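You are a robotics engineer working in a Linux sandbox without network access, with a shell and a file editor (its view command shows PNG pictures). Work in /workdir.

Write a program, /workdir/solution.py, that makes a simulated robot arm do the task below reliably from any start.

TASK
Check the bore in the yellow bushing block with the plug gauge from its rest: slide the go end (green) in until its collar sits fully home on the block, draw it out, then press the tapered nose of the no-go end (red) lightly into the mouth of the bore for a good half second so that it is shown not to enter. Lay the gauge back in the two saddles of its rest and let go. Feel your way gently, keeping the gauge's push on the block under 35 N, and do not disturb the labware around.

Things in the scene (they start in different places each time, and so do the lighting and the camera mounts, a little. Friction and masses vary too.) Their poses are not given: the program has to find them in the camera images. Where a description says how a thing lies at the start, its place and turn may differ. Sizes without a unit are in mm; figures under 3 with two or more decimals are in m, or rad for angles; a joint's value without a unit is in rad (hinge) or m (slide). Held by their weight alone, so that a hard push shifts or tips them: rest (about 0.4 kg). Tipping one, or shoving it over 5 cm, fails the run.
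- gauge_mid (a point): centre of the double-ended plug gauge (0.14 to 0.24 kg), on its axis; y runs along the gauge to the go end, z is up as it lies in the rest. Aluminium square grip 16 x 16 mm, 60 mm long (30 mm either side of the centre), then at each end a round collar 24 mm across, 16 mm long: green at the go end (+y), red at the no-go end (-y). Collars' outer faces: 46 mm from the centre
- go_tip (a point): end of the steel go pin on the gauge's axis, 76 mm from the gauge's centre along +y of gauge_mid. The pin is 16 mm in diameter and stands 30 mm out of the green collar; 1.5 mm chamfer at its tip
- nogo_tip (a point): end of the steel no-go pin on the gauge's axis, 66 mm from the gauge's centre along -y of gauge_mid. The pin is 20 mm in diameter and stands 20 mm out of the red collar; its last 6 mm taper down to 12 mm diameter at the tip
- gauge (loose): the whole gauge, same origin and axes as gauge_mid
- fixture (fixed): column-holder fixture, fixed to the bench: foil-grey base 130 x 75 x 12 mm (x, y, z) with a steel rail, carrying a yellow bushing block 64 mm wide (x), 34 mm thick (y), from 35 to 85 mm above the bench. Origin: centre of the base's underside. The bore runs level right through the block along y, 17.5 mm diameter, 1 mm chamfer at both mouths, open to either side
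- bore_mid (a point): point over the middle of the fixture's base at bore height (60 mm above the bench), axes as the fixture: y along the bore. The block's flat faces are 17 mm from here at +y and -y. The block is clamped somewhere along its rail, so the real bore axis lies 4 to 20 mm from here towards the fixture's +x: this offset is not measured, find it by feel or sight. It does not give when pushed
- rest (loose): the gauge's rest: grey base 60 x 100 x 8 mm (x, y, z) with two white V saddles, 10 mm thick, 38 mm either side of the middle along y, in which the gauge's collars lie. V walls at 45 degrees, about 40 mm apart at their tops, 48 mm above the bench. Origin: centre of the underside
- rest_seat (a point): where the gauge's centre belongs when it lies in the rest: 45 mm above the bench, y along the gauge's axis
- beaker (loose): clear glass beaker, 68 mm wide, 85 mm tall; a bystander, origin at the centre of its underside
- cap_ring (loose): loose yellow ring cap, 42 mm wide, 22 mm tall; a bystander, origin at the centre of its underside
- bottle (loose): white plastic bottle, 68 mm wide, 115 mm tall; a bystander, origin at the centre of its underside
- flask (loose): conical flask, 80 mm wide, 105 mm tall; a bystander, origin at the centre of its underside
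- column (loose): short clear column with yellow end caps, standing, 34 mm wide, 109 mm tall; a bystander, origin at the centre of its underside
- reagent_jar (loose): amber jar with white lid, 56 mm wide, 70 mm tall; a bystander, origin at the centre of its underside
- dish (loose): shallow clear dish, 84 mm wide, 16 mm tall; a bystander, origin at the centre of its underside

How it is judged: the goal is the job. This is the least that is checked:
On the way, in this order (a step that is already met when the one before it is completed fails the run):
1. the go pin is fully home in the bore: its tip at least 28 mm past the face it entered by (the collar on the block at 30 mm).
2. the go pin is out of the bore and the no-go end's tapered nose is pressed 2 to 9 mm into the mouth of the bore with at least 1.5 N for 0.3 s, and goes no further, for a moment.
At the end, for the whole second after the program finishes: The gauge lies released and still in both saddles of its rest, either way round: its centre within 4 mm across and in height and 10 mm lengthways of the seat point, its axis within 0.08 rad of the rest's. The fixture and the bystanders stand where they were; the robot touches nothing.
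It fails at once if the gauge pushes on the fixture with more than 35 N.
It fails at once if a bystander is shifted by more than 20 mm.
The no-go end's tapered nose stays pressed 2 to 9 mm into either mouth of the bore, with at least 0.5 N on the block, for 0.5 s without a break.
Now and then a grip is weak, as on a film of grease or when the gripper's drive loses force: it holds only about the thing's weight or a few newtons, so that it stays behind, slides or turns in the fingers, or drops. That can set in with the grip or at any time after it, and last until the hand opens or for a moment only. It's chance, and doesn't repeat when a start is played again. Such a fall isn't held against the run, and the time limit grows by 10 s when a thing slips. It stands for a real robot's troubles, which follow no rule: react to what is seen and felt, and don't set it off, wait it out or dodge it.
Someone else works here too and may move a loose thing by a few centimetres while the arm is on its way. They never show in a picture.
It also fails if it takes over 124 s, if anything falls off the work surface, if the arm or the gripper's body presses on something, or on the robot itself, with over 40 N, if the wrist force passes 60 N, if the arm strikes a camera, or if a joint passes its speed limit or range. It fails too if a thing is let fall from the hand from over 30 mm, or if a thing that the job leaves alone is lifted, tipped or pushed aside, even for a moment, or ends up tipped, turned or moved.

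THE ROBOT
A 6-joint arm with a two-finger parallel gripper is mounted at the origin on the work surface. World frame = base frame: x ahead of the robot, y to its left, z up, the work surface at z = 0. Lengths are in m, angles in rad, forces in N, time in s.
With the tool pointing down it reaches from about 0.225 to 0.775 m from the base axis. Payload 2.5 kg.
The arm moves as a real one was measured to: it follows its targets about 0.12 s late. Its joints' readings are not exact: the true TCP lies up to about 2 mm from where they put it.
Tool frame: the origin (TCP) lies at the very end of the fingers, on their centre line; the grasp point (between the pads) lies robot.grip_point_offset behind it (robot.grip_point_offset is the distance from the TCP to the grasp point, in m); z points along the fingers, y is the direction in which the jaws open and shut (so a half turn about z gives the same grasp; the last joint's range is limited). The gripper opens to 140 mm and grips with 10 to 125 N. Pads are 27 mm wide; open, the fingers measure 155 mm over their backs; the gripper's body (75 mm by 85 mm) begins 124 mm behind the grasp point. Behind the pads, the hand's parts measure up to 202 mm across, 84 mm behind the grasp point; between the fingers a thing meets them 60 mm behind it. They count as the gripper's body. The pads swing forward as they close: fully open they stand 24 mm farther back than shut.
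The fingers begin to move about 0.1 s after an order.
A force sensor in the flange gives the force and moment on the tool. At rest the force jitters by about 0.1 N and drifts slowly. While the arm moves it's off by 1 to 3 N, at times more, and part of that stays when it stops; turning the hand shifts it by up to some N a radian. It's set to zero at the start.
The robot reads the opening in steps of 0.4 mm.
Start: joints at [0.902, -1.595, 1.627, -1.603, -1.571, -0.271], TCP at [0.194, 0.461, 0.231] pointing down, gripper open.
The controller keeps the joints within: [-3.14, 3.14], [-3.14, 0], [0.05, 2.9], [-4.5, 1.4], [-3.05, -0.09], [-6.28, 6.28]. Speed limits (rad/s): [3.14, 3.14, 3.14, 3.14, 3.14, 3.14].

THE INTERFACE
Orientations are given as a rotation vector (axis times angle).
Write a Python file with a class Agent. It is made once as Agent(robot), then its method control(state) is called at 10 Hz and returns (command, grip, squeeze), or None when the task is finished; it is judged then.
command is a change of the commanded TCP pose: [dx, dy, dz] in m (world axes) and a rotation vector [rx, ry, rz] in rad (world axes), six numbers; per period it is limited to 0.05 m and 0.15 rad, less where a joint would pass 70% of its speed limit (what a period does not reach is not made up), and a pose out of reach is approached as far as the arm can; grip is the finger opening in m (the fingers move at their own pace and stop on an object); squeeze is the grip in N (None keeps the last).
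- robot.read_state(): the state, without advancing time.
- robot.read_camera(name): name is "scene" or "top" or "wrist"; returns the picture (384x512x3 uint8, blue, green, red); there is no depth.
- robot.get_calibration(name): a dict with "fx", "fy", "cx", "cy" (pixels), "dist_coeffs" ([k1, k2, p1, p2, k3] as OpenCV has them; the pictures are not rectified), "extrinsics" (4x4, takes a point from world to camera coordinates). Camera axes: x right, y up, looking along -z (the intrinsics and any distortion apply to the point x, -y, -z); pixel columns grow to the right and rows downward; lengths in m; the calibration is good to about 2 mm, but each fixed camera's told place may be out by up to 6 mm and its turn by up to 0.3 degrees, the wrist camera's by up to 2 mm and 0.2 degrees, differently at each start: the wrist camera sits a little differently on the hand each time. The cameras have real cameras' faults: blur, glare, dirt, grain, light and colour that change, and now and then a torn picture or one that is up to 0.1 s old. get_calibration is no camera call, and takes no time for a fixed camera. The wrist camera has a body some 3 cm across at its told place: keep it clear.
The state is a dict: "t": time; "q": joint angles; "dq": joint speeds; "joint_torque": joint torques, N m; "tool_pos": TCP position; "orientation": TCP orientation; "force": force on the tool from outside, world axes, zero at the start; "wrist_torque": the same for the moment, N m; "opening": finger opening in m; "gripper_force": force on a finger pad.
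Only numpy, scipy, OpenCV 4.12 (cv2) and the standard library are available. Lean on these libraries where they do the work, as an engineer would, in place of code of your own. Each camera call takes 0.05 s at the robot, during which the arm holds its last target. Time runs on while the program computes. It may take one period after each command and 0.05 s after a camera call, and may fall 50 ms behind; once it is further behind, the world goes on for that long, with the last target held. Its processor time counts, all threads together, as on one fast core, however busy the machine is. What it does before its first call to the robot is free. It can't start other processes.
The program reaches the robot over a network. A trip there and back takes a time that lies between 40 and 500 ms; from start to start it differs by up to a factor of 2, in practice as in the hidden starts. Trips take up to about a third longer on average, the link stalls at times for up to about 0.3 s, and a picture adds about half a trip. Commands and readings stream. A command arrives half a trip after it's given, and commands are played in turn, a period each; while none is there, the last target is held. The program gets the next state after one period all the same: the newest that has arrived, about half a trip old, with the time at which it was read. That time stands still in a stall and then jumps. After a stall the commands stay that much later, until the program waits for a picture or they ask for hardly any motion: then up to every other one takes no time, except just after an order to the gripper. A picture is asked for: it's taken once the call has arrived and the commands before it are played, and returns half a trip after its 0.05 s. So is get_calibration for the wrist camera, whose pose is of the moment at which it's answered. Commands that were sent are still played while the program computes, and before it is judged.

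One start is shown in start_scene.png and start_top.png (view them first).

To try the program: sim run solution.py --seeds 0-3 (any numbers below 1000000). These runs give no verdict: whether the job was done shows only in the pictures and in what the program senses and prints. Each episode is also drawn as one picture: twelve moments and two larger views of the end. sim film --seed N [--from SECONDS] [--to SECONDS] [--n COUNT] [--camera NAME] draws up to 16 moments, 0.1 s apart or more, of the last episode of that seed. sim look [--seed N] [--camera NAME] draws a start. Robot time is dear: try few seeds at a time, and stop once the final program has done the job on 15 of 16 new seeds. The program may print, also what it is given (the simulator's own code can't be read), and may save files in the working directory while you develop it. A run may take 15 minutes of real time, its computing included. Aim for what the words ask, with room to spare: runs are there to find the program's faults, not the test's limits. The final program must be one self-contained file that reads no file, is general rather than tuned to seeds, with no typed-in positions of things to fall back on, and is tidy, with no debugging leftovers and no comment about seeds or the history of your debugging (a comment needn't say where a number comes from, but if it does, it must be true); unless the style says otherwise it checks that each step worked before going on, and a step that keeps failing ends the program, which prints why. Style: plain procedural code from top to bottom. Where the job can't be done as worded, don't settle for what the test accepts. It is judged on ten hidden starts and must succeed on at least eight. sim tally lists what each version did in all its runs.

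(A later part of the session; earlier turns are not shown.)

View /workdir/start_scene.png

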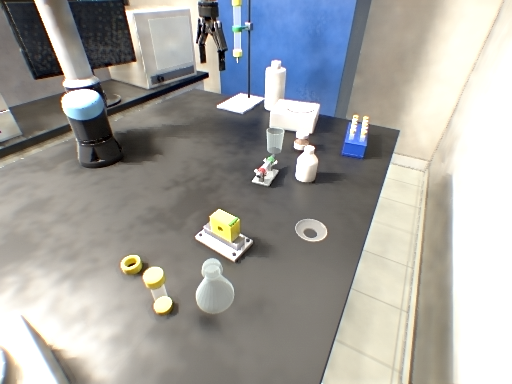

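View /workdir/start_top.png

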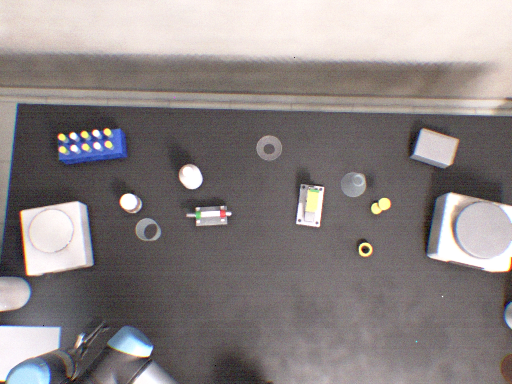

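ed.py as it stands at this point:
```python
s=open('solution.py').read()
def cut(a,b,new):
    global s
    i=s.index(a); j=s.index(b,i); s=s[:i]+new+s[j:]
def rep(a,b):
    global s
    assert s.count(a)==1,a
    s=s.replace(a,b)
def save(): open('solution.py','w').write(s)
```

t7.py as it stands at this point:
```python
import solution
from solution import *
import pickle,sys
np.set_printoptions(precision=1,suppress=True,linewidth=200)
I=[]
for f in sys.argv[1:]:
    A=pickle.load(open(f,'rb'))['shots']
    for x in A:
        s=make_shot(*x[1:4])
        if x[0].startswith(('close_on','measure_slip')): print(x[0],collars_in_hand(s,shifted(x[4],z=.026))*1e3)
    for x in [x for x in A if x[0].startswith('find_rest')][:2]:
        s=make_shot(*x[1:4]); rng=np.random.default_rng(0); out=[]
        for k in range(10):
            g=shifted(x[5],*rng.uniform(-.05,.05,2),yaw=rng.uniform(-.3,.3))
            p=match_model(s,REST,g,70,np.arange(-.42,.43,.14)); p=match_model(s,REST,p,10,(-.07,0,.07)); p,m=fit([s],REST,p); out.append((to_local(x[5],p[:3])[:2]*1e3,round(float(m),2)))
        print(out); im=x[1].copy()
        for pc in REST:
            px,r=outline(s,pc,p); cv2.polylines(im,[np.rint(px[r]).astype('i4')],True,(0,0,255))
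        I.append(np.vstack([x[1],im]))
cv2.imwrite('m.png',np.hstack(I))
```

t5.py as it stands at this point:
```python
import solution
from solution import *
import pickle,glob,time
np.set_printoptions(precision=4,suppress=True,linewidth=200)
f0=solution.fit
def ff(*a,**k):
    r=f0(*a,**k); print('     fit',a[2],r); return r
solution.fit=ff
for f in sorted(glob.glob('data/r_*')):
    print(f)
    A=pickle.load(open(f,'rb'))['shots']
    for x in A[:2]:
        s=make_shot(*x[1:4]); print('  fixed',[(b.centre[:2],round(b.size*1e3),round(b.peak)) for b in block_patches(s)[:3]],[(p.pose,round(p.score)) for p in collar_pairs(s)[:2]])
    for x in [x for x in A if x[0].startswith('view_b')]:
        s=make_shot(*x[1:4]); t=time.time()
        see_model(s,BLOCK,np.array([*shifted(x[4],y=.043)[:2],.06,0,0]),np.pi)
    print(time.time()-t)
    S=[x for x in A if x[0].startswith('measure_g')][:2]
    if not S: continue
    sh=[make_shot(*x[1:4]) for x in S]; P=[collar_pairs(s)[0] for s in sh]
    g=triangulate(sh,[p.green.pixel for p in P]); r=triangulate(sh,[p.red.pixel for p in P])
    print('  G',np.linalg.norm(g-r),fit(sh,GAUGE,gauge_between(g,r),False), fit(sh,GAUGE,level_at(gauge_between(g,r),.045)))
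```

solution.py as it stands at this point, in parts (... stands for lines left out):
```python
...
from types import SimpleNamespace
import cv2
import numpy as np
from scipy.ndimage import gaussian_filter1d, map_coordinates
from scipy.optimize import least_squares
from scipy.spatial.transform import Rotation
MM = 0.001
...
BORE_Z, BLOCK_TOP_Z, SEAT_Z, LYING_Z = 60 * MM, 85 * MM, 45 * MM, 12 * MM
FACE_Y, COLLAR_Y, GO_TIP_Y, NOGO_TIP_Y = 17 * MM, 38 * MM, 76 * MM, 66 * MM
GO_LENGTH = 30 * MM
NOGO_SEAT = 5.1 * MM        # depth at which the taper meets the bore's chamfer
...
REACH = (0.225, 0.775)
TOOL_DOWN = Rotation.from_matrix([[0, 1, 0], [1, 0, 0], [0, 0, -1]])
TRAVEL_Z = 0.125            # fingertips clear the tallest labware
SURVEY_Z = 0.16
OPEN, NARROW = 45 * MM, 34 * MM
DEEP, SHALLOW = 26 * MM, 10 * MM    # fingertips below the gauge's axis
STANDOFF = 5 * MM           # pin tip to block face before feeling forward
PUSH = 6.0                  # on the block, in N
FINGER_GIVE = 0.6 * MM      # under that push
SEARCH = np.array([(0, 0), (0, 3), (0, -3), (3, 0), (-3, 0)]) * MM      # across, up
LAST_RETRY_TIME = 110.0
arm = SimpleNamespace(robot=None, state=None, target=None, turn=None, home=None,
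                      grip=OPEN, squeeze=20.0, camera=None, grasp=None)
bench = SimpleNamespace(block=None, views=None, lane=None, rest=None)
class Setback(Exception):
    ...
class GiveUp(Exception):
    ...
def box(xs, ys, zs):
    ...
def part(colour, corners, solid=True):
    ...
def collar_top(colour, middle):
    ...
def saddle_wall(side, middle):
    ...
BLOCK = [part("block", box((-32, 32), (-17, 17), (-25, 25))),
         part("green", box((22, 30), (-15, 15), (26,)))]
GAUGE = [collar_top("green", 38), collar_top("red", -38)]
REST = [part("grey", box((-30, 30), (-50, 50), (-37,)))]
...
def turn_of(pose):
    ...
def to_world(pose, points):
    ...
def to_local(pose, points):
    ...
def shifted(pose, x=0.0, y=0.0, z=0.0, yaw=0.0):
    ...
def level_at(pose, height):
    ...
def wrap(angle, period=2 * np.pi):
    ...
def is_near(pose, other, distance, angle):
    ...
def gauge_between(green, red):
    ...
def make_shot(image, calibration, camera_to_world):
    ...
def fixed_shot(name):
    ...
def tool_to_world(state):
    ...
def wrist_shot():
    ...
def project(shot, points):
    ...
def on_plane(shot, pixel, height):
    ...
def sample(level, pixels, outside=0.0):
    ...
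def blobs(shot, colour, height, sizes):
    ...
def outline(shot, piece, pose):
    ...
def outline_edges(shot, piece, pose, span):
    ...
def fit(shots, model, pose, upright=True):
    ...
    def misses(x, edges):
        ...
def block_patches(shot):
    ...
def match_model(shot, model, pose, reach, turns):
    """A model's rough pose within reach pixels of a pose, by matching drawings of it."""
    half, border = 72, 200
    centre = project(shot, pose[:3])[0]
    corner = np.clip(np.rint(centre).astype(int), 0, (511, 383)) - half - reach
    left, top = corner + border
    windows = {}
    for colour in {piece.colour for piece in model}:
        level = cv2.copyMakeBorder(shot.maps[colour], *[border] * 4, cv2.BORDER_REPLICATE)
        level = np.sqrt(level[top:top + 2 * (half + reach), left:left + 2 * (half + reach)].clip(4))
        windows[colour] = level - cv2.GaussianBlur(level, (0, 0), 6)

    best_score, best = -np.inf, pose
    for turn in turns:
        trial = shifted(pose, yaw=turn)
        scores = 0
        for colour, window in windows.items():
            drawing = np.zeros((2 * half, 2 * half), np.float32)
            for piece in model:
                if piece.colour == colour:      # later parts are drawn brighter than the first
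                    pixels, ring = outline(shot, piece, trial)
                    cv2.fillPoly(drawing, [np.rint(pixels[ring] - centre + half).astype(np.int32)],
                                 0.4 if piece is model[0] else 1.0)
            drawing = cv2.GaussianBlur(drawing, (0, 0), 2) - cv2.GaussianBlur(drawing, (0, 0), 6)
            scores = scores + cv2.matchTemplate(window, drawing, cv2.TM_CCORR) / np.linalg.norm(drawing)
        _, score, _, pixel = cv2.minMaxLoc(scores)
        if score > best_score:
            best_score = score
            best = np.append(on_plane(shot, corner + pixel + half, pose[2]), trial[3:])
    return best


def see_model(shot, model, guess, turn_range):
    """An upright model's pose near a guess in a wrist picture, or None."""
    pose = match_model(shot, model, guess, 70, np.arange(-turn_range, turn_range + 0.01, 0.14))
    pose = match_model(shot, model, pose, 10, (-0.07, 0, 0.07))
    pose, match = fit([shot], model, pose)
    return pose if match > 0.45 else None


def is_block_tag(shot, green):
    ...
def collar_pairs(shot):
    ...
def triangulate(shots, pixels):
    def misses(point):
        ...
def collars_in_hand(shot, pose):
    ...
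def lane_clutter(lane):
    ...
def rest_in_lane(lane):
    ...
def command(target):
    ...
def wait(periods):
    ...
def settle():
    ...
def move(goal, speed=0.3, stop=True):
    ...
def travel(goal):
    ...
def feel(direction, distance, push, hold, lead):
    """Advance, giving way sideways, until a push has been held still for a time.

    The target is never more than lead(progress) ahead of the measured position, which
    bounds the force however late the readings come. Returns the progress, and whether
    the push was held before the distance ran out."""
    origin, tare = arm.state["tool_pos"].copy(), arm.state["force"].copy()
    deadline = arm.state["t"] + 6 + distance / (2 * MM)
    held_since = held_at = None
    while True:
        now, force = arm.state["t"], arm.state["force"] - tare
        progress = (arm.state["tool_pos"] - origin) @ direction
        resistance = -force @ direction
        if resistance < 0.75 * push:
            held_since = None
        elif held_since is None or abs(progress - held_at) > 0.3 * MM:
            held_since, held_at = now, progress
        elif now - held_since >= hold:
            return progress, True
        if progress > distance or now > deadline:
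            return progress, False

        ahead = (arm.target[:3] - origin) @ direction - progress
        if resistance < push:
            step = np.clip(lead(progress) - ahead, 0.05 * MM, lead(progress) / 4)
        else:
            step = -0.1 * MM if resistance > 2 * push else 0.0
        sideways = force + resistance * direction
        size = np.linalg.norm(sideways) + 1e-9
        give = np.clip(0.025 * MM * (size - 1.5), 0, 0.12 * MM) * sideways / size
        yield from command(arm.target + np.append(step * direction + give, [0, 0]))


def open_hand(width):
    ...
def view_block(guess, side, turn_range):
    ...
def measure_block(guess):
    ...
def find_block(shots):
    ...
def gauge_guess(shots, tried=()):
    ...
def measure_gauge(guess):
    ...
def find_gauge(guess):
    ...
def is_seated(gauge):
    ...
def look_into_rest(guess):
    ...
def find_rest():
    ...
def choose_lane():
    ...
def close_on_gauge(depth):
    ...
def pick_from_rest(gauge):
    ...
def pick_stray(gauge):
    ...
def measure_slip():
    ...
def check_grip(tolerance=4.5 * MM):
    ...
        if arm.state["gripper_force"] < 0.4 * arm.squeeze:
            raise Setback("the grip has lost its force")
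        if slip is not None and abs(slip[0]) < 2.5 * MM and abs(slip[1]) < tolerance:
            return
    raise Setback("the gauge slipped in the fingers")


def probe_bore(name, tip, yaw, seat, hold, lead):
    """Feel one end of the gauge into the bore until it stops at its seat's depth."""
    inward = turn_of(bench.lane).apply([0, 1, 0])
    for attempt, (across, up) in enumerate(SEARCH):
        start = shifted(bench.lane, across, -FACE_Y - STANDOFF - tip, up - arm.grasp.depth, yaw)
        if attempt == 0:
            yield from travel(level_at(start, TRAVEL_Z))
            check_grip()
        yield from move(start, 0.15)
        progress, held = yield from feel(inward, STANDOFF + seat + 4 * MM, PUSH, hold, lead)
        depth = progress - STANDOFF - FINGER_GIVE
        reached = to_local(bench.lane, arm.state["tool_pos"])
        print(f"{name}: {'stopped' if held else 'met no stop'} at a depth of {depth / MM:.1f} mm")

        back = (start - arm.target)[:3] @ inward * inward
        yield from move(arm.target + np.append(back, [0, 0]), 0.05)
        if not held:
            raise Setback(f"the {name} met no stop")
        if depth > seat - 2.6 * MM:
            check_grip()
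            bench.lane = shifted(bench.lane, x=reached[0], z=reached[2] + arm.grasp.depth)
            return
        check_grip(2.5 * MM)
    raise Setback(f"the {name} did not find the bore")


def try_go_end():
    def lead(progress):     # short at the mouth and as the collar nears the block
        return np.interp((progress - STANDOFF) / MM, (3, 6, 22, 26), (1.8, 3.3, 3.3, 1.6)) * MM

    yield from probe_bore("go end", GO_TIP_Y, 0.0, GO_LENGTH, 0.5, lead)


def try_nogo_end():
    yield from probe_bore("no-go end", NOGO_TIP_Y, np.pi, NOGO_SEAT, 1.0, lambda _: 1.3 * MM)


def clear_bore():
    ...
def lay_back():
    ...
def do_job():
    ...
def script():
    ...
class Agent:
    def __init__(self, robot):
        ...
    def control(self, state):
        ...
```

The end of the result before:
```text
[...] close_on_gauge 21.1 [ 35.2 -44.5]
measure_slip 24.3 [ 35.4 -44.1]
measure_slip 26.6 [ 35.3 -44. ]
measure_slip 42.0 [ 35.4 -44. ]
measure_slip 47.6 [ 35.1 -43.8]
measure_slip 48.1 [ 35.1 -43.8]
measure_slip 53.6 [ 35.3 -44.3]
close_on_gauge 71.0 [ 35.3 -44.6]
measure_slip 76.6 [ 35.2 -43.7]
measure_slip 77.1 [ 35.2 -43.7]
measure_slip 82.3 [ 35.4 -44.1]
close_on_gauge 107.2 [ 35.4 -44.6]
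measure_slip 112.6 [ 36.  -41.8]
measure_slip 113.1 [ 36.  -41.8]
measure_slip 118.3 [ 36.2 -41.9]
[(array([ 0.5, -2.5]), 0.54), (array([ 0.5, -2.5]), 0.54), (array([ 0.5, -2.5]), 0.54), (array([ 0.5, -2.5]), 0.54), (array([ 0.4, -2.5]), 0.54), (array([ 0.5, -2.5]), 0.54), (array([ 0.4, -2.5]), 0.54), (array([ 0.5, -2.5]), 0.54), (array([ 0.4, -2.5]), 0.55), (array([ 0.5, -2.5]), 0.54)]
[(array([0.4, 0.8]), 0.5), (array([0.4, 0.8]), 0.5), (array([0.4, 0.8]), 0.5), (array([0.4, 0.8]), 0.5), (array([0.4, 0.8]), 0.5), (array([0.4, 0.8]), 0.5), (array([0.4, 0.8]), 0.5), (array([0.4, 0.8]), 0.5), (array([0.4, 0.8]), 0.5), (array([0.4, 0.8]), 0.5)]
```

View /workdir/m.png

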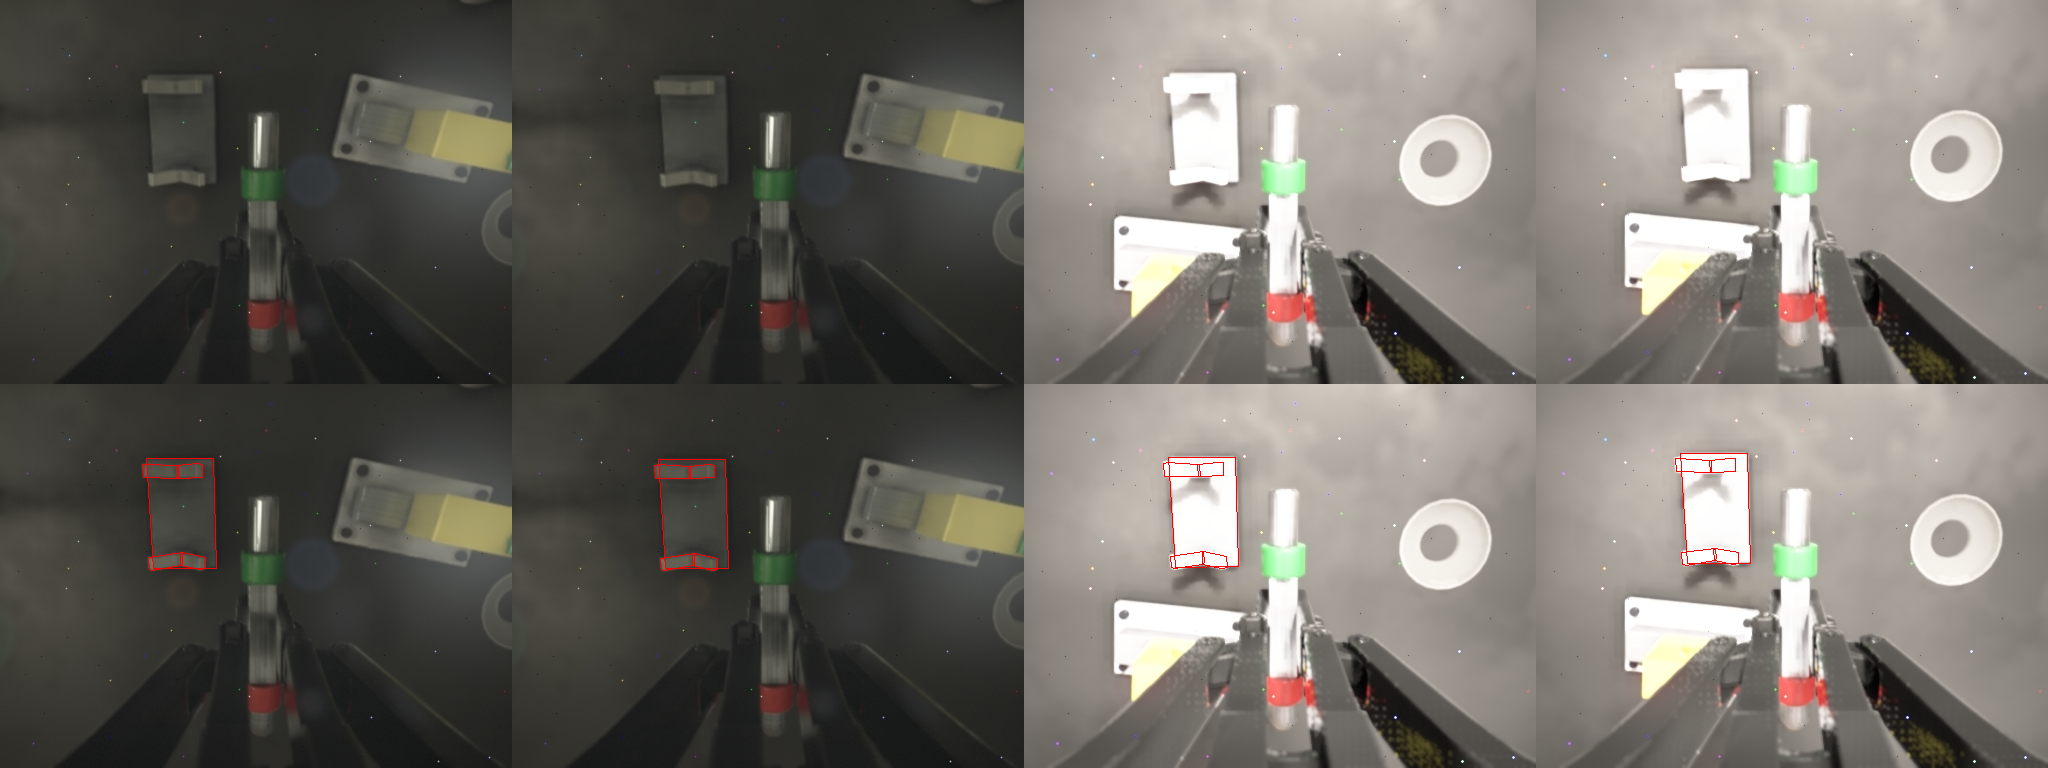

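```bash
cd /workdir; python3 - <<'E'
from ed import *
rep('''        windows[colour] = level - cv2.GaussianBlur(level, (0, 0), 6)
''','''        level -= cv2.GaussianBlur(level, (0, 0), 6)
        # Limit the contrast, so that shape counts for more than brightness.
        windows[colour] = np.tanh(level / (0.15 if colour == "grey" else 1.0))
''')
rep("return pose if match > 0.45 else None","return pose if match > 0.4 else None")
save()
E
python3 t7.py data/r_665_121.pkl data/r_550_-85.pkl | grep array | cut -c1-330; python3 t5.py | grep ' fit' | cut -c45-; cat solution.py hooks.py > dev.py; sim run dev.py --seeds 11,24,100,101
```

```text
[(array([0.4, 0.2]), 0.83), (array([0.4, 0.2]), 0.83), (array([0.4, 0.2]), 0.83), (array([0.4, 0.2]), 0.83), (array([0.4, 0.2]), 0.83), (array([0.4, 0.2]), 0.83), (array([0.4, 0.2]), 0.83), (array([0.4, 0.2]), 0.83), (array([0.4, 0.2]), 0.83), (array([0.4, 0.2]), 0.83)]
[(array([ 0.5, -0.4]), 0.85), (array([ 0.5, -0.4]), 0.85), (array([ 0.5, -0.4]), 0.85), (array([ 0.5, -0.4]), 0.85), (array([ 0.5, -0.4]), 0.85), (array([ 0.5, -0.4]), 0.85), (array([ 0.5, -0.4]), 0.85), (array([ 0.5, -0.4]), 0.85), (array([ 0.5, -0.4]), 0.85), (array([ 0.5, -0.4]), 0.85)]
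[(array([ 0.5, -2.5]), 0.54), (array([ 0.5, -2.5]), 0.54), (array([ 0.5, -2.5]), 0.54), (array([ 0.4, -2.5]), 0.54), (array([ 0.4, -2.5]), 0.54), (array([ 0.5, -2.5]), 0.54), (array([ 0.5, -2.5]), 0.54), (array([ 0.5, -2.5]), 0.54), (array([ 0.5, -2.5]), 0.54), (array([ 0.5, -2.5]), 0.54)]
[(array([0.4, 0.8]), 0.5), (array([0.4, 0.8]), 0.5), (array([0.4, 0.8]), 0.5), (array([0.4, 0.8]), 0.5), (array([0.4, 0.8]), 0.5), (array([0.4, 0.8]), 0.5), (array([0.4, 0.8]), 0.5), (array([0.4, 0.8]), 0.5), (array([0.4, 0.8]), 0.5), (array([0.4, 0.8]), 0.5)]
.    ] (array([ 0.5529, -0.0843,  0.06  ,  0.0198,  0.    ]), np.float64(0.9041916167664671))
.    ] (array([ 0.5478, -0.0865,  0.06  ,  0.0115,  0.    ]), np.float64(0.8192771084337349))
.    ] (array([ 0.6003, -0.022 ,  0.06  , -0.0774,  0.    ]), np.float64(0.8622754491017964))
.    ] (array([ 0.6003, -0.0216,  0.06  , -0.0823,  0.    ]), np.float64(0.8690476190476191))
.    ] (array([ 0.6003, -0.0216,  0.06  , -0.0822,  0.    ]), np.float64(0.8690476190476191))
.    ] (array([ 0.6004, -0.0217,  0.06  , -0.0811,  0.    ]), np.float64(0.8630952380952381))
.    ] (array([ 0.5994, -0.0173,  0.06  , -0.0752,  0.    ]), np.float64(0.8614457831325302))
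.    ] (array([ 0.5994, -0.0173,  0.06  , -0.0752,  0.    ]), np.float64(0.8674698795180723))
.    ] (array([ 0.6639,  0.1197,  0.06  , -0.2039,  0.    ]), np.float64(0.9759036144578314))
.    ] (array([ 0.6664,  0.1213,  0.06  , -0.2017,  0.    ]), np.float64(0.9878048780487805))
.    ] (array([ 0.7006,  0.0356,  0.06  , -0.1978,  0.    ]), np.float64(0.9880952380952381))
.    ] (array([ 0.699 ,  0.0379,  0.06  , -0.1989,  0.    ]), np.float64(0.9879518072289156))
.    ] (array([ 0.7251,  0.0845,  0.06  , -0.0724,  0.    ]), np.float64(1.0))
.    ] (array([ 0.7278,  0.0855,  0.06  , -0.0747,  0.    ]), np.float64(1.0))
.    ] (array([ 0.553 , -0.0845,  0.06  ,  0.0273,  0.    ]), np.float64(0.9161676646706587))
.    ] (array([ 0.553 , -0.0843,  0.06  ,  0.0206,  0.    ]), np.float64(0.9461077844311377))
.    ] (array([ 0.5535, -0.0838,  0.06  ,  0.0207,  0.    ]), np.float64(0.9411764705882353))
.    ] (array([ 0.5535, -0.0839,  0.06  ,  0.0213,  0.    ]), np.float64(0.9411764705882353))
.    ] (array([ 0.417 , -0.3175,  0.06  ,  2.1036,  0.    ]), np.float64(0.34146341463414637))
.    ] (array([ 0.4169, -0.3173,  0.06  ,  2.1017,  0.    ]), np.float64(0.3231707317073171))
.    ] (array([ 0.6418, -0.375 ,  0.06  , -1.8938,  0.    ]), np.float64(0.2916666666666667))
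.    ] (array([ 0.6417, -0.3751,  0.06  , -1.89  ,  0.    ]), np.float64(0.2916666666666667))
seed 11: ran (60.82 s, 0.57 s of it while the program computed)
  peaks (forces smoothed over 0.04 s; joint_speed as a share of its limit): {'wrist_N': 10.5, 'joint_speed': 0.44}
  printed:
       4.4 fit ('B', array([ 0.5358, -0.0388,  0.06  , -0.2318,  0.    ]), 0.95)
       8.8 fit ('B', array([ 0.5387, -0.0358,  0.06  , -0.231 ,  0.    ]), 0.99)
       12.7 fit ('G', array([ 0.5701, -0.1702,  0.0433,  0.2308,  0.0064]), 0.95)
       15.0 fit ('G', array([ 0.5699, -0.1697,  0.045 ,  0.2269,  0.    ]), 0.86)
       15.0 lane_clutter (2, True)
       15.0 lane_clutter (9, False)
       22.3 measure_slip (array([0.6, 1.2]), 14.5, 40)
       32.2 feel 8.3s prog 36.7 True peak ax 10.9 lat 1.3 end 10.9 moved [ 0.  38.2  0. ]
    go end: stopped at a depth of 31.1 mm
       34.3 measure_slip (array([0.5, 0.7]), 14.5, 40)
       39.4 measure_slip (array([-0.4, -1.2]), 14.5, 40)
       46.1 feel 5.0s prog 9.7 True peak ax 8.3 lat 0.8 end 8.3 moved [  0.  -10.9   0. ]
    no-go end: stopped at a depth of 4.1 mm
       47.4 measure_slip (array([-0.1, -1. ]), 14.5, 40)
       52.0 fit ('R', array([ 0.5709, -0.1706,  0.045 ,  0.2299,  0.    ]), 0.72)
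       52.4 measure_slip (array([-0., -1.]), 14.5, 40)
       57.0 feel 2.0s prog 2.3 True peak ax 4.5 lat 1.2 end 4.5 moved [ 0.   0.  -2.8]
       59.4 fit ('G', array([ 0.571 , -0.1704,  0.045 ,  0.2302,  0.    ]), 0.92)
    done: the go end went home, the no-go end did not enter, the gauge is back
    data/r_537_-37.pkl
seed 24: ran (70.01 s, 0.81 s of it while the program computed)
  peaks (forces smoothed over 0.04 s; joint_speed as a share of its limit): {'wrist_N': 11.24, 'joint_speed': 0.45}
  printed:
       5.3 fit ('B', array([ 0.5529, -0.0843,  0.06  ,  0.0198,  0.    ]), 0.9)
       10.2 fit ('B', array([ 0.5479, -0.0865,  0.06  ,  0.0091,  0.    ]), 0.82)
       15.0 fit ('G', array([ 0.5519,  0.0495,  0.0446,  0.1248, -0.027 ]), 0.78)
       17.5 fit ('G', array([0.5521, 0.0504, 0.045 , 0.1256, 0.    ]), 0.73)
       17.5 lane_clutter (8, False)
       17.5 lane_clutter (1, True)
       23.8 measure_slip (array([-0.1, -1. ]), 14.5, 40)
       35.9 feel 10.4s prog 36.9 True peak ax 10.1 lat 1.9 end 10.1 moved [-0.  38.5 -0. ]
    go end: stopped at a depth of 31.3 mm
       38.3 measure_slip (array([-0.3, -1.5]), 14.5, 40)
       43.8 measure_slip (array([-0.9, -2.8]), 14.5, 40)
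       51.6 feel 6.2s prog 10.0 True peak ax 7.3 lat 2.3 end 7.2 moved [ -0.  -11.2   0.1]
    no-go end: stopped at a depth of 4.4 mm
       53.2 measure_slip (array([-0.5, -2. ]), 14.5, 40)
       60.3 fit ('R', array([0.5528, 0.0479, 0.045 , 0.129 , 0.    ]), 0.49)
       60.8 measure_slip (array([-0.1, -0.5]), 14.5, 40)
       65.6 feel 2.2s prog 2.2 True peak ax 4.1 lat 1.7 end 4.1 moved [ 0.   0.  -2.8]
       68.5 fit ('G', array([0.5537, 0.048 , 0.045 , 0.119 , 0.    ]), 0.79)
    done: the go end went home, the no-go end did not enter, the gauge is back
    data/r_550_-85.pkl
seed 100: ran (60.88 s, 0.6 s of it while the program computed)
  peaks (forces smoothed over 0.04 s; joint_speed as a share of its limit): {'wrist_N': 10.74, 'joint_speed': 0.44}
  printed:
       4.1 fit ('B', array([ 0.5903,  0.1231,  0.06  , -0.2266,  0.    ]), 0.99)
       8.4 fit ('B', array([ 0.5922,  0.1239,  0.06  , -0.2176,  0.    ]), 1.0)
       12.3 fit ('G', array([ 0.4995, -0.0434,  0.0435,  0.0987, -0.0272]), 0.91)
       14.7 fit ('G', array([ 0.4995, -0.0428,  0.045 ,  0.0966,  0.    ]), 0.82)
       14.7 lane_clutter (8, False)
       14.7 lane_clutter (3, False)
       22.1 measure_slip (array([-0.3, -1.5]), 14.5, 40)
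       32.1 feel 8.3s prog 36.3 True peak ax 10.9 lat 2.4 end 10.9 moved [-0.  37.8 -0. ]
    go end: stopped at a depth of 30.7 mm
       34.2 measure_slip (array([-0.2, -1.5]), 14.5, 40)
       39.5 measure_slip (array([-0.4, -2.5]), 14.5, 40)
       46.0 feel 4.8s prog 9.1 True peak ax 8.1 lat 2.8 end 8.0 moved [  0.1 -10.3   0.2]
    no-go end: stopped at a depth of 3.5 mm
       47.3 measure_slip (array([-0.4, -2.2]), 14.5, 40)
       52.0 fit ('R', array([ 0.5006, -0.0456,  0.045 ,  0.0946,  0.    ]), 0.76)
       52.5 measure_slip (array([0.3, 0. ]), 14.5, 40)
       57.0 feel 2.0s prog 2.2 True peak ax 5.1 lat 2.1 end 5.1 moved [-0.   0.  -2.8]
       59.4 fit ('G', array([ 0.5014, -0.0457,  0.045 ,  0.0895,  0.    ]), 0.83)
    done: the go end went home, the no-go end did not enter, the gauge is back
    data/r_591_124.pkl
seed 101: ran (64.93 s, 0.63 s of it while the program computed)
  peaks (forces smoothed over 0.04 s; joint_speed as a share of its limit): {'wrist_N': 9.91, 'joint_speed': 0.5}
  printed:
       5.1 fit ('B', array([ 0.642 , -0.1224,  0.06  ,  0.0568,  0.    ]), 0.96)
       6.7 fit ('B', array([ 0.6425, -0.1222,  0.06  ,  0.055 ,  0.    ]), 0.95)
       11.2 fit ('B', array([ 0.6439, -0.1205,  0.06  ,  0.0566,  0.    ]), 0.99)
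       15.3 fit ('G', array([ 0.5689,  0.1426,  0.0431,  0.2465, -0.0515]), 0.88)
       17.6 fit ('G', array([0.5694, 0.1433, 0.045 , 0.2369, 0.    ]), 0.81)
       17.6 lane_clutter (0, False)
       17.6 lane_clutter (4, False)
       23.6 measure_slip (array([0.3, 0.5]), 14.5, 40)
       33.5 feel 8.3s prog 35.5 True peak ax 9.1 lat 2.0 end 9.1 moved [-0.1 37.   0. ]
    go end: stopped at a depth of 29.9 mm
       35.6 measure_slip (array([0.3, 0. ]), 14.5, 40)
       40.8 measure_slip (array([0.5, 1.5]), 14.5, 40)
       47.9 feel 5.6s prog 8.7 True peak ax 7.2 lat 4.0 end 7.0 moved [ 0.4 -9.9  0.5]
    no-go end: stopped at a depth of 3.1 mm
       49.2 measure_slip (array([0.7, 1.7]), 14.5, 40)
       56.0 fit ('R', array([0.5704, 0.1412, 0.045 , 0.2411, 0.    ]), 0.74)
       56.6 measure_slip (array([0., 0.]), 14.5, 40)
       61.1 feel 2.0s prog 2.2 True peak ax 5.2 lat 2.3 end 5.2 moved [-0.  -0.  -2.8]
       63.5 fit ('G', array([0.5712, 0.1413, 0.045 , 0.2369, 0.    ]), 0.82)
    done: the go end went home, the no-go end did not enter, the gauge is back
    data/r_643_-121.pkl
seed 11 drawn, picture: /workdir/pics/film_18_11.png
seed 24 drawn, picture: /workdir/pics/film_18_24.png
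seed 100 drawn, picture: /workdir/pics/film_18_100.png
seed 101 drawn, picture: /workdir/pics/film_18_101.png
4 run
```

```bash
cd /workdir; cat > t8.py <<'E'
from solution import *
import pickle,sys
np.set_printoptions(precision=2,suppress=True,linewidth=200)
L=pickle.load(open(sys.argv[1],'rb'))['log']; a,b=float(sys.argv[2]),float(sys.argv[3])
L=[l for l in L if a<l[0]['t']<b]; p0=L[0][1]; f0=L[0][0]['force']
for st,tg in L[::2]: print('%.2f'%st['t'],to_local(p0,tg[:3])*1e3,to_local(p0,st['tool_pos'])*1e3,turn_of(p0).inv().apply(st['force']-f0))
E
python3 t8.py data/r_643_-121.pkl 42.3 48; echo;  python3 t8.py data/r_591_124.pkl 43 46.1
```

View /workdir/pics/film_18_101.png

```text
42.39 [0. 0. 0.] [ 0.17  0.21 -0.22] [0. 0. 0.]
42.55 [ 0.   -0.65  0.  ] [ 0.17  0.21 -0.26] [ 0.02 -0.04 -0.09]
42.78 [ 0.   -1.22  0.  ] [ 0.16 -0.24 -0.27] [0.01 0.02 0.02]
42.96 [ 0.   -1.82  0.  ] [ 0.15 -0.76 -0.23] [-0.2  -0.23 -0.15]
43.18 [ 0.   -2.39  0.  ] [ 0.15 -1.39 -0.24] [-0.24  0.35  0.06]
43.39 [ 0.  -2.9  0. ] [ 0.14 -1.99 -0.24] [-0.04  0.02 -0.31]
43.59 [ 0.   -3.55  0.  ] [ 0.14 -2.58 -0.25] [-0.11  0.16 -0.73]
43.78 [ 0.   -4.15  0.  ] [ 0.16 -3.1  -0.25] [ 0.27  0.36 -0.57]
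43.99 [ 0.  -4.6  0. ] [ 0.15 -3.75 -0.23] [ 0.32  0.23 -0.46]
44.17 [ 0.   -5.22  0.  ] [ 0.16 -4.25 -0.25] [ 0.2   0.23 -0.41]
44.39 [ 0.  -5.8  0. ] [ 0.14 -4.81 -0.24] [ 0.29  0.23 -0.08]
44.58 [ 0.   -6.41  0.  ] [ 0.15 -5.39 -0.25] [0.2  0.05 0.12]
44.78 [ 0.  -6.9  0. ] [ 0.16 -5.97 -0.25] [ 0.73  0.01 -0.21]
44.99 [ 0.   -7.55  0.  ] [ 0.15 -6.57 -0.23] [ 0.6   0.31 -0.29]
45.17 [ 0.   -8.06  0.  ] [ 0.16 -6.94 -0.2 ] [ 0.68  0.98 -0.22]
45.38 [ 0.   -8.43  0.  ] [ 0.17 -7.37 -0.09] [1.46 2.26 0.66]
45.59 [ 0.01 -8.8   0.01] [ 0.2  -7.66 -0.01] [1.55 3.27 1.67]
45.77 [ 0.03 -9.09  0.05] [ 0.21 -7.89  0.07] [2.17 4.14 2.04]
45.98 [ 0.09 -9.29  0.12] [ 0.24 -8.09  0.13] [2.61 4.6  2.8 ]
46.17 [ 0.16 -9.49  0.21] [ 0.26 -8.22  0.23] [2.74 5.28 2.68]
46.37 [ 0.24 -9.59  0.3 ] [ 0.32 -8.37  0.31] [2.66 5.92 2.5 ]
46.58 [ 0.31 -9.59  0.39] [ 0.39 -8.45  0.42] [2.46 6.23 2.49]
46.78 [ 0.37 -9.59  0.46] [ 0.44 -8.53  0.5 ] [1.9  6.49 1.98]
46.97 [ 0.4  -9.59  0.51] [ 0.49 -8.51  0.56] [1.47 6.48 1.49]
47.15 [ 0.42 -9.59  0.53] [ 0.52 -8.52  0.6 ] [1.06 6.54 1.13]
47.38 [ 0.42 -9.59  0.54] [ 0.57 -8.5   0.64] [1.05 6.58 0.86]
47.58 [ 0.42 -9.59  0.54] [ 0.57 -8.51  0.64] [0.69 6.68 0.69]
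47.77 [ 0.42 -9.59  0.54] [ 0.56 -8.49  0.67] [0.66 6.61 0.77]
47.98 [ 0.42 -8.04  0.54] [ 0.57 -8.5   0.66] [0.87 6.57 0.64]

43.08 [0. 0. 0.] [-0.15  1.   -0.21] [0. 0. 0.]
43.27 [ 0.   -0.45  0.  ] [-0.16  0.43 -0.23] [-0.06 -0.01 -0.06]
43.48 [-0.   -1.09  0.  ] [-0.14 -0.23 -0.23] [0.17 0.1  0.24]
43.66 [-0.   -1.71  0.  ] [-0.16 -0.56 -0.22] [-0.01 -0.26  0.45]
43.83 [-0.   -2.14  0.  ] [-0.16 -1.04 -0.22] [-0.23 -0.1   0.62]
44.06 [-0.   -2.67  0.  ] [-0.16 -1.72 -0.21] [-0.05  0.18  0.46]
44.27 [-0.  -3.1  0. ] [-0.12 -2.13 -0.17] [0.05 0.32 0.52]
44.48 [-0.   -3.59  0.  ] [-0.04 -2.57 -0.07] [0.57 1.22 1.6 ]
44.65 [ 0.   -4.05  0.  ] [-0.01 -2.85  0.01] [0.59 2.2  2.23]
44.85 [ 0.01 -4.34  0.03] [ 0.06 -3.16  0.12] [0.43 3.53 2.95]
45.07 [ 0.03 -4.6   0.07] [ 0.04 -3.32  0.2 ] [0.57 5.37 3.33]
45.27 [ 0.05 -4.7   0.13] [ 0.04 -3.44  0.26] [0.76 6.22 2.92]
45.46 [ 0.07 -4.7   0.17] [ 0.05 -3.55  0.32] [0.86 7.7  2.53]
45.66 [ 0.09 -4.7   0.2 ] [ 0.03 -3.57  0.36] [1.09 8.06 2.66]
45.85 [ 0.11 -4.7   0.22] [ 0.04 -3.57  0.38] [0.98 8.05 2.1 ]
46.06 [ 0.11 -3.63  0.23] [ 0.04 -3.57  0.4 ] [0.69 7.94 2.07]
```

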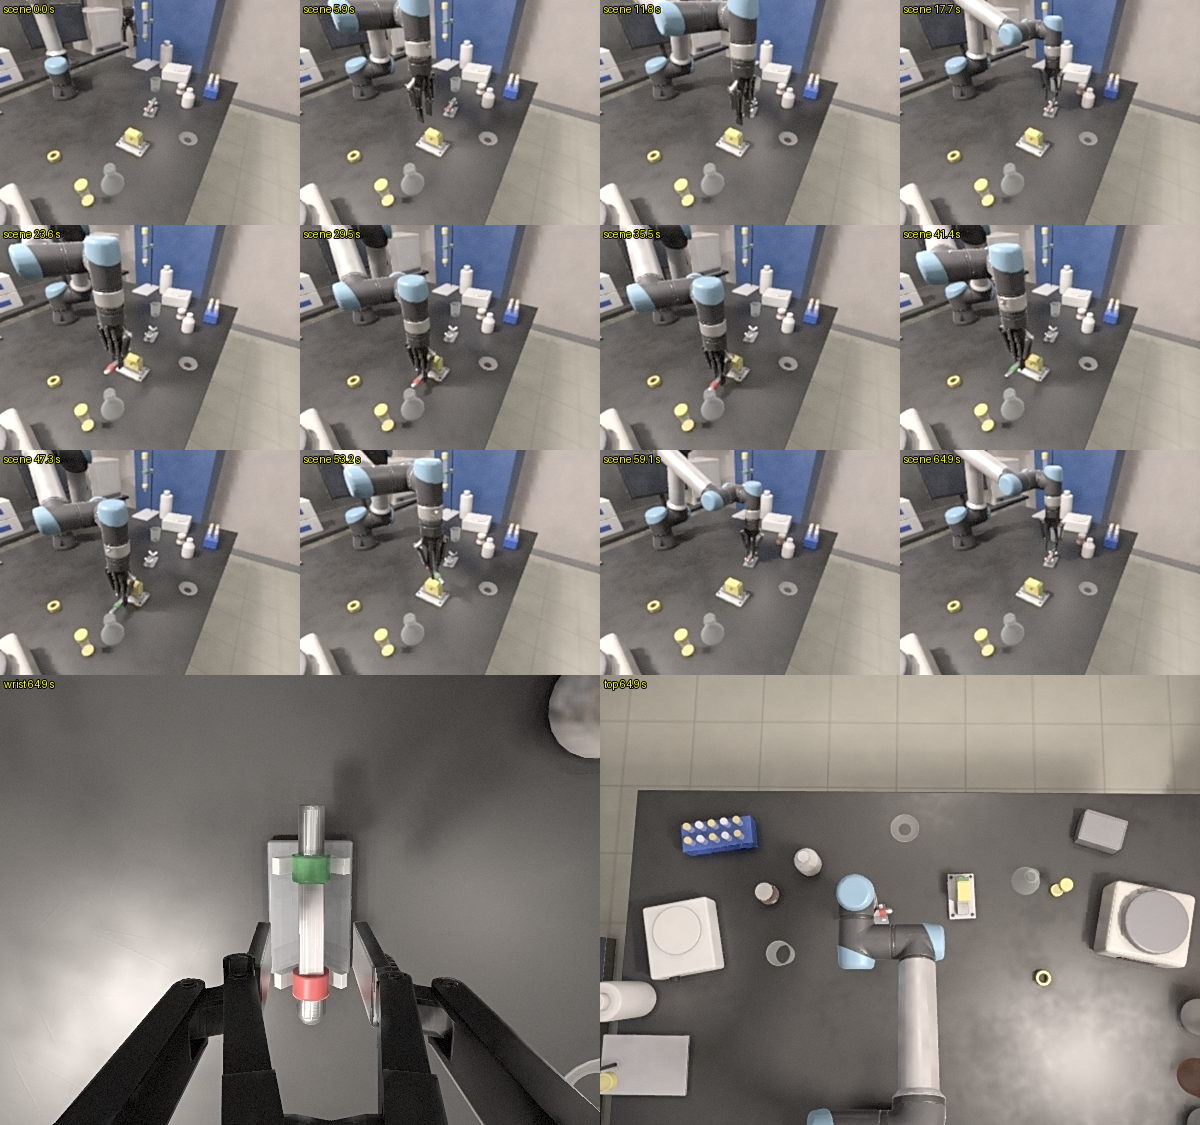

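```bash
cd /workdir; python3 - <<'E'
from ed import *
rep("reached = to_local(bench.lane, arm.state[\"tool_pos\"])","reached = to_local(bench.lane, arm.target[:3])")
rep("def probe_bore(name, tip, yaw, seat, hold, lead):","def probe_bore(name, tip, yaw, seat, least, hold, lead):")
rep('''until it stops at its seat's depth."""''','''until it stops at its seat's depth.

    A stop short of the least depth is the block's face, and another spot is tried."""''')
rep("if depth > seat - 2.6 * MM:","if depth > least:")
rep("GO_LENGTH, 0.5, lead)","GO_LENGTH, 27.5 * MM, 0.5, lead)")
rep('''yield from probe_bore("no-go end", NOGO_TIP_Y, np.pi, NOGO_SEAT, 1.0, lambda _: 1.3 * MM)''','''yield from probe_bore("no-go end", NOGO_TIP_Y, np.pi, NOGO_SEAT, 1.8 * MM, 1.0,
                          lambda _: 1.3 * MM)''')
rep("0.025 * MM * (size - 1.5)","0.03 * MM * (size - 1.2)")
rep('''        if progress > distance or now > deadline:
            return progress, False''','''        if progress > distance or now > deadline:
            return progress, False''')
save()
E
cat > inj_face.py <<'E'
_n=try_nogo_end
def try_nogo_end():
    global SEARCH
    SEARCH=np.array([(14,0),(0,0),(0,3)])*MM
    yield from _n()
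    raise GiveUp('test over')
E
cat > inj_drop.py <<'E'
_I={'n':0,'done':False}
def inject(st,r):
    if not _I['done'] and arm.grasp is not None and COND(st):
        _I['done']=True; _I['n']=TICKS; print('INJECT',st['t'],arm.target)
    if _I['n']>0:
        _I['n']-=1; return r[0],WIDTH,r[2]
    return r
E
(cat solution.py hooks.py inj_face.py) > dev.py; sim run dev.py --seeds 102
(cat solution.py hooks.py inj_drop.py; echo "TICKS=4;WIDTH=.03;COND=lambda st: np.hypot(*(st['tool_pos'][:2]-bench.rest[:2]))>.09") > dev.py; sim run dev.py --seeds 103
(cat solution.py hooks.py inj_drop.py; echo "TICKS=25;WIDTH=.03;COND=lambda st: st['tool_pos'][2]<.05 and abs(to_local(bench.lane,st['tool_pos'])[1]+.065)<.002 and abs(to_local(bench.lane,st['tool_pos'])[0])<.01") > dev.py; sim run dev.py --seeds 104
```

```text
seed 102: ran (52.03 s, 0.54 s of it while the program computed)
  peaks (forces smoothed over 0.04 s; joint_speed as a share of its limit): {'wrist_N': 10.88, 'joint_speed': 0.48}
  printed:
       4.5 fit ('B', array([ 0.5422, -0.0916,  0.06  , -0.0955,  0.    ]), 1.0)
       9.2 fit ('B', array([ 0.5396, -0.0904,  0.06  , -0.0938,  0.    ]), 1.0)
       13.3 fit ('G', array([ 0.5726,  0.0444,  0.0413,  0.2556, -0.0252]), 0.95)
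       15.4 fit ('G', array([0.5723, 0.0451, 0.045 , 0.2583, 0.    ]), 0.79)
       15.4 lane_clutter (3, False)
       15.4 lane_clutter (0, True)
       20.9 measure_slip (array([0.3, 0. ]), 14.5, 40)
       30.6 feel 8.0s prog 35.5 True peak ax 11.1 lat 2.1 end 11.1 moved [-0.  37.  -0.1]
    go end: stopped at a depth of 29.9 mm
       32.7 measure_slip (array([ 0.4, -0.2]), 14.5, 40)
       37.8 measure_slip (array([ 0.4, -0.2]), 14.5, 40)
       42.5 feel 3.2s prog 4.4 True peak ax 8.6 lat 1.0 end 8.6 moved [-0.  -5.8  0. ]
    no-go end: stopped at a depth of -1.2 mm
       43.6 measure_slip (array([ 0.2, -1. ]), 14.5, 40)
       49.3 feel 4.9s prog 9.2 True peak ax 7.4 lat 3.8 end 7.4 moved [  0.5 -10.3   0.6]
    no-go end: stopped at a depth of 3.6 mm
       50.6 measure_slip (array([ 0.2, -1. ]), 14.5, 40)
    stopping: test over
    data/r_541_-91.pkl
seed 102 drawn, picture: /workdir/pics/film_19_102.png
1 run
seed 103: ran (113.67 s, 0.92 s of it while the program computed)
  peaks (forces smoothed over 0.04 s; joint_speed as a share of its limit): {'wrist_N': 16.01, 'joint_speed': 0.51}
  printed:
       4.4 fit ('B', array([0.5467, 0.0677, 0.06  , 0.1849, 0.    ]), 0.88)
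       6.4 fit ('B', array([0.5471, 0.0674, 0.06  , 0.1866, 0.    ]), 0.9)
       10.7 fit ('B', array([0.548 , 0.0707, 0.06  , 0.192 , 0.    ]), 0.77)
       15.2 fit ('G', array([ 0.5608, -0.1256,  0.0445,  0.1074, -0.0063]), 0.95)
       17.4 fit ('G', array([ 0.5609, -0.1249,  0.045 ,  0.1005,  0.    ]), 0.86)
       17.4 lane_clutter (1, True)
       17.4 lane_clutter (1, False)
    INJECT 22.95 [ 0.5428  0.04    0.125  -1.6335  0.    ]
    23.9 s: the gauge dropped from the fingers
       36.9 fit ('G', array([ 0.5712, -0.0687,  0.013 , -2.3448,  0.0191]), 0.94)
    the gauge is out of its rest; fetching it
       43.7 feel 4.1s prog 14.8 True peak ax 7.0 lat 1.2 end 7.0 moved [ -0.    0.  -16.5]
    43.7 s: something keeps the fingers from the gauge
       48.6 fit ('G', array([ 0.5718, -0.0689,  0.0133, -2.3366,  0.0366]), 0.95)
    the gauge is out of its rest; fetching it
       55.3 feel 4.2s prog 15.0 True peak ax 7.2 lat 1.6 end 7.2 moved [  0.   -0.  -16.5]
    55.3 s: something keeps the fingers from the gauge
       59.8 fit ('G', array([ 0.5722, -0.069 ,  0.0135, -2.3329,  0.0318]), 0.95)
    the gauge is out of its rest; fetching it
       66.9 feel 4.4s prog 15.0 True peak ax 10.4 lat 2.7 end 10.4 moved [  0.   -0.  -16.3]
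    66.9 s: something keeps the fingers from the gauge
       71.6 fit ('G', array([ 0.5727, -0.0692,  0.0134, -2.3293,  0.0339]), 0.94)
    the gauge is out of its rest; fetching it
       78.2 feel 4.0s prog 14.7 True peak ax 8.7 lat 1.8 end 8.7 moved [ -0.    0.  -16.3]
    78.2 s: something keeps the fingers from the gauge
       82.9 fit ('G', array([ 0.5731, -0.0694,  0.0134, -2.3277,  0.0294]), 0.95)
    the gauge is out of its rest; fetching it
       89.6 feel 4.2s prog 14.7 True peak ax 9.0 lat 2.2 end 9.0 moved [  0.  -0. -16.]
    89.6 s: something keeps the fingers from the gauge
       94.1 fit ('G', array([ 0.5734, -0.0694,  0.0131, -2.3254,  0.0279]), 0.94)
    the gauge is out of its rest; fetching it
       100.7 feel 4.1s prog 14.4 True peak ax 5.5 lat 1.8 end 5.5 moved [  0.   -0.  -16.1]
    100.7 s: something keeps the fingers from the gauge
       105.3 fit ('G', array([ 0.5738, -0.0696,  0.0133, -2.3238,  0.031 ]), 0.96)
    the gauge is out of its rest; fetching it
       112.1 feel 4.2s prog 14.5 True peak ax 5.9 lat 1.2 end 5.9 moved [ -0.    0.  -16.2]
    112.1 s: something keeps the fingers from the gauge
    stopping: no time is left for another try
    data/r_548_69.pkl
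seed 103 drawn, picture: /workdir/pics/film_20_103.png
1 run
seed 104: ran (104.52 s, 0.78 s of it while the program computed)
  peaks (forces smoothed over 0.04 s; joint_speed as a share of its limit): {'wrist_N': 11.41, 'joint_speed': 0.44}
  printed:
       5.1 fit ('B', array([ 0.6945,  0.0241,  0.06  , -0.1793,  0.    ]), 1.0)
       9.8 fit ('B', array([ 0.696 ,  0.0247,  0.06  , -0.181 ,  0.    ]), 1.0)
       14.3 fit ('G', array([ 0.5312,  0.027 ,  0.044 ,  0.0791, -0.0319]), 0.93)
       16.8 fit ('G', array([0.5313, 0.0274, 0.045 , 0.0712, 0.    ]), 0.81)
       16.8 lane_clutter (0, False)
       16.8 lane_clutter (7, False)
       23.0 measure_slip (array([-0.,  0.]), 14.5, 40)
    INJECT 32.275 [ 0.6834 -0.0396  0.0341 -0.1801  0.    ]
       35.1 feel 10.4s prog 39.0 False peak ax 1.2 lat 2.2 end 0.0 moved [-0.3 40.3  0.3]
    go end: met no stop at a depth of 33.4 mm
    37.0 s: the go end met no stop
       40.9 fit ('R', array([0.532 , 0.0284, 0.045 , 0.077 , 0.    ]), 0.81)
       41.5 measure_slip (array([-12. , -13.9]), 14.5, 41)
       49.4 feel 5.5s prog 14.2 True peak ax 7.9 lat 1.5 end 7.9 moved [  0.    0.  -15.6]
       53.2 fit ('G', array([0.5319, 0.0336, 0.045 , 0.0788, 0.    ]), 0.85)
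       53.2 lane_clutter (0, False)
       53.2 lane_clutter (7, False)
       59.7 measure_slip (array([-0.,  0.]), 14.5, 40)
       71.4 feel 10.0s prog 35.6 True peak ax 9.0 lat 2.8 end 9.0 moved [-0.2 37.1  0.4]
    go end: stopped at a depth of 30.0 mm
       73.8 measure_slip (array([-0.2, -1. ]), 14.5, 40)
       79.1 measure_slip (array([-0.3, -2.2]), 14.5, 40)
       86.3 feel 5.5s prog 8.9 True peak ax 7.0 lat 3.9 end 6.5 moved [  0.3 -10.    0.7]
    no-go end: stopped at a depth of 3.3 mm
       87.8 measure_slip (array([-0.3, -2.2]), 14.5, 40)
       95.0 fit ('R', array([0.5331, 0.0283, 0.045 , 0.0859, 0.    ]), 0.82)
       95.6 measure_slip (array([-0.,  0.]), 14.5, 40)
       100.3 feel 2.2s prog 2.2 True peak ax 4.1 lat 1.0 end 4.1 moved [ 0.   0.  -2.9]
       103.0 fit ('G', array([0.5337, 0.0283, 0.045 , 0.0828, 0.    ]), 0.81)
    done: the go end went home, the no-go end did not enter, the gauge is back
    data/r_695_24.pkl
seed 104 drawn, picture: /workdir/pics/film_21_104.png
1 run
```

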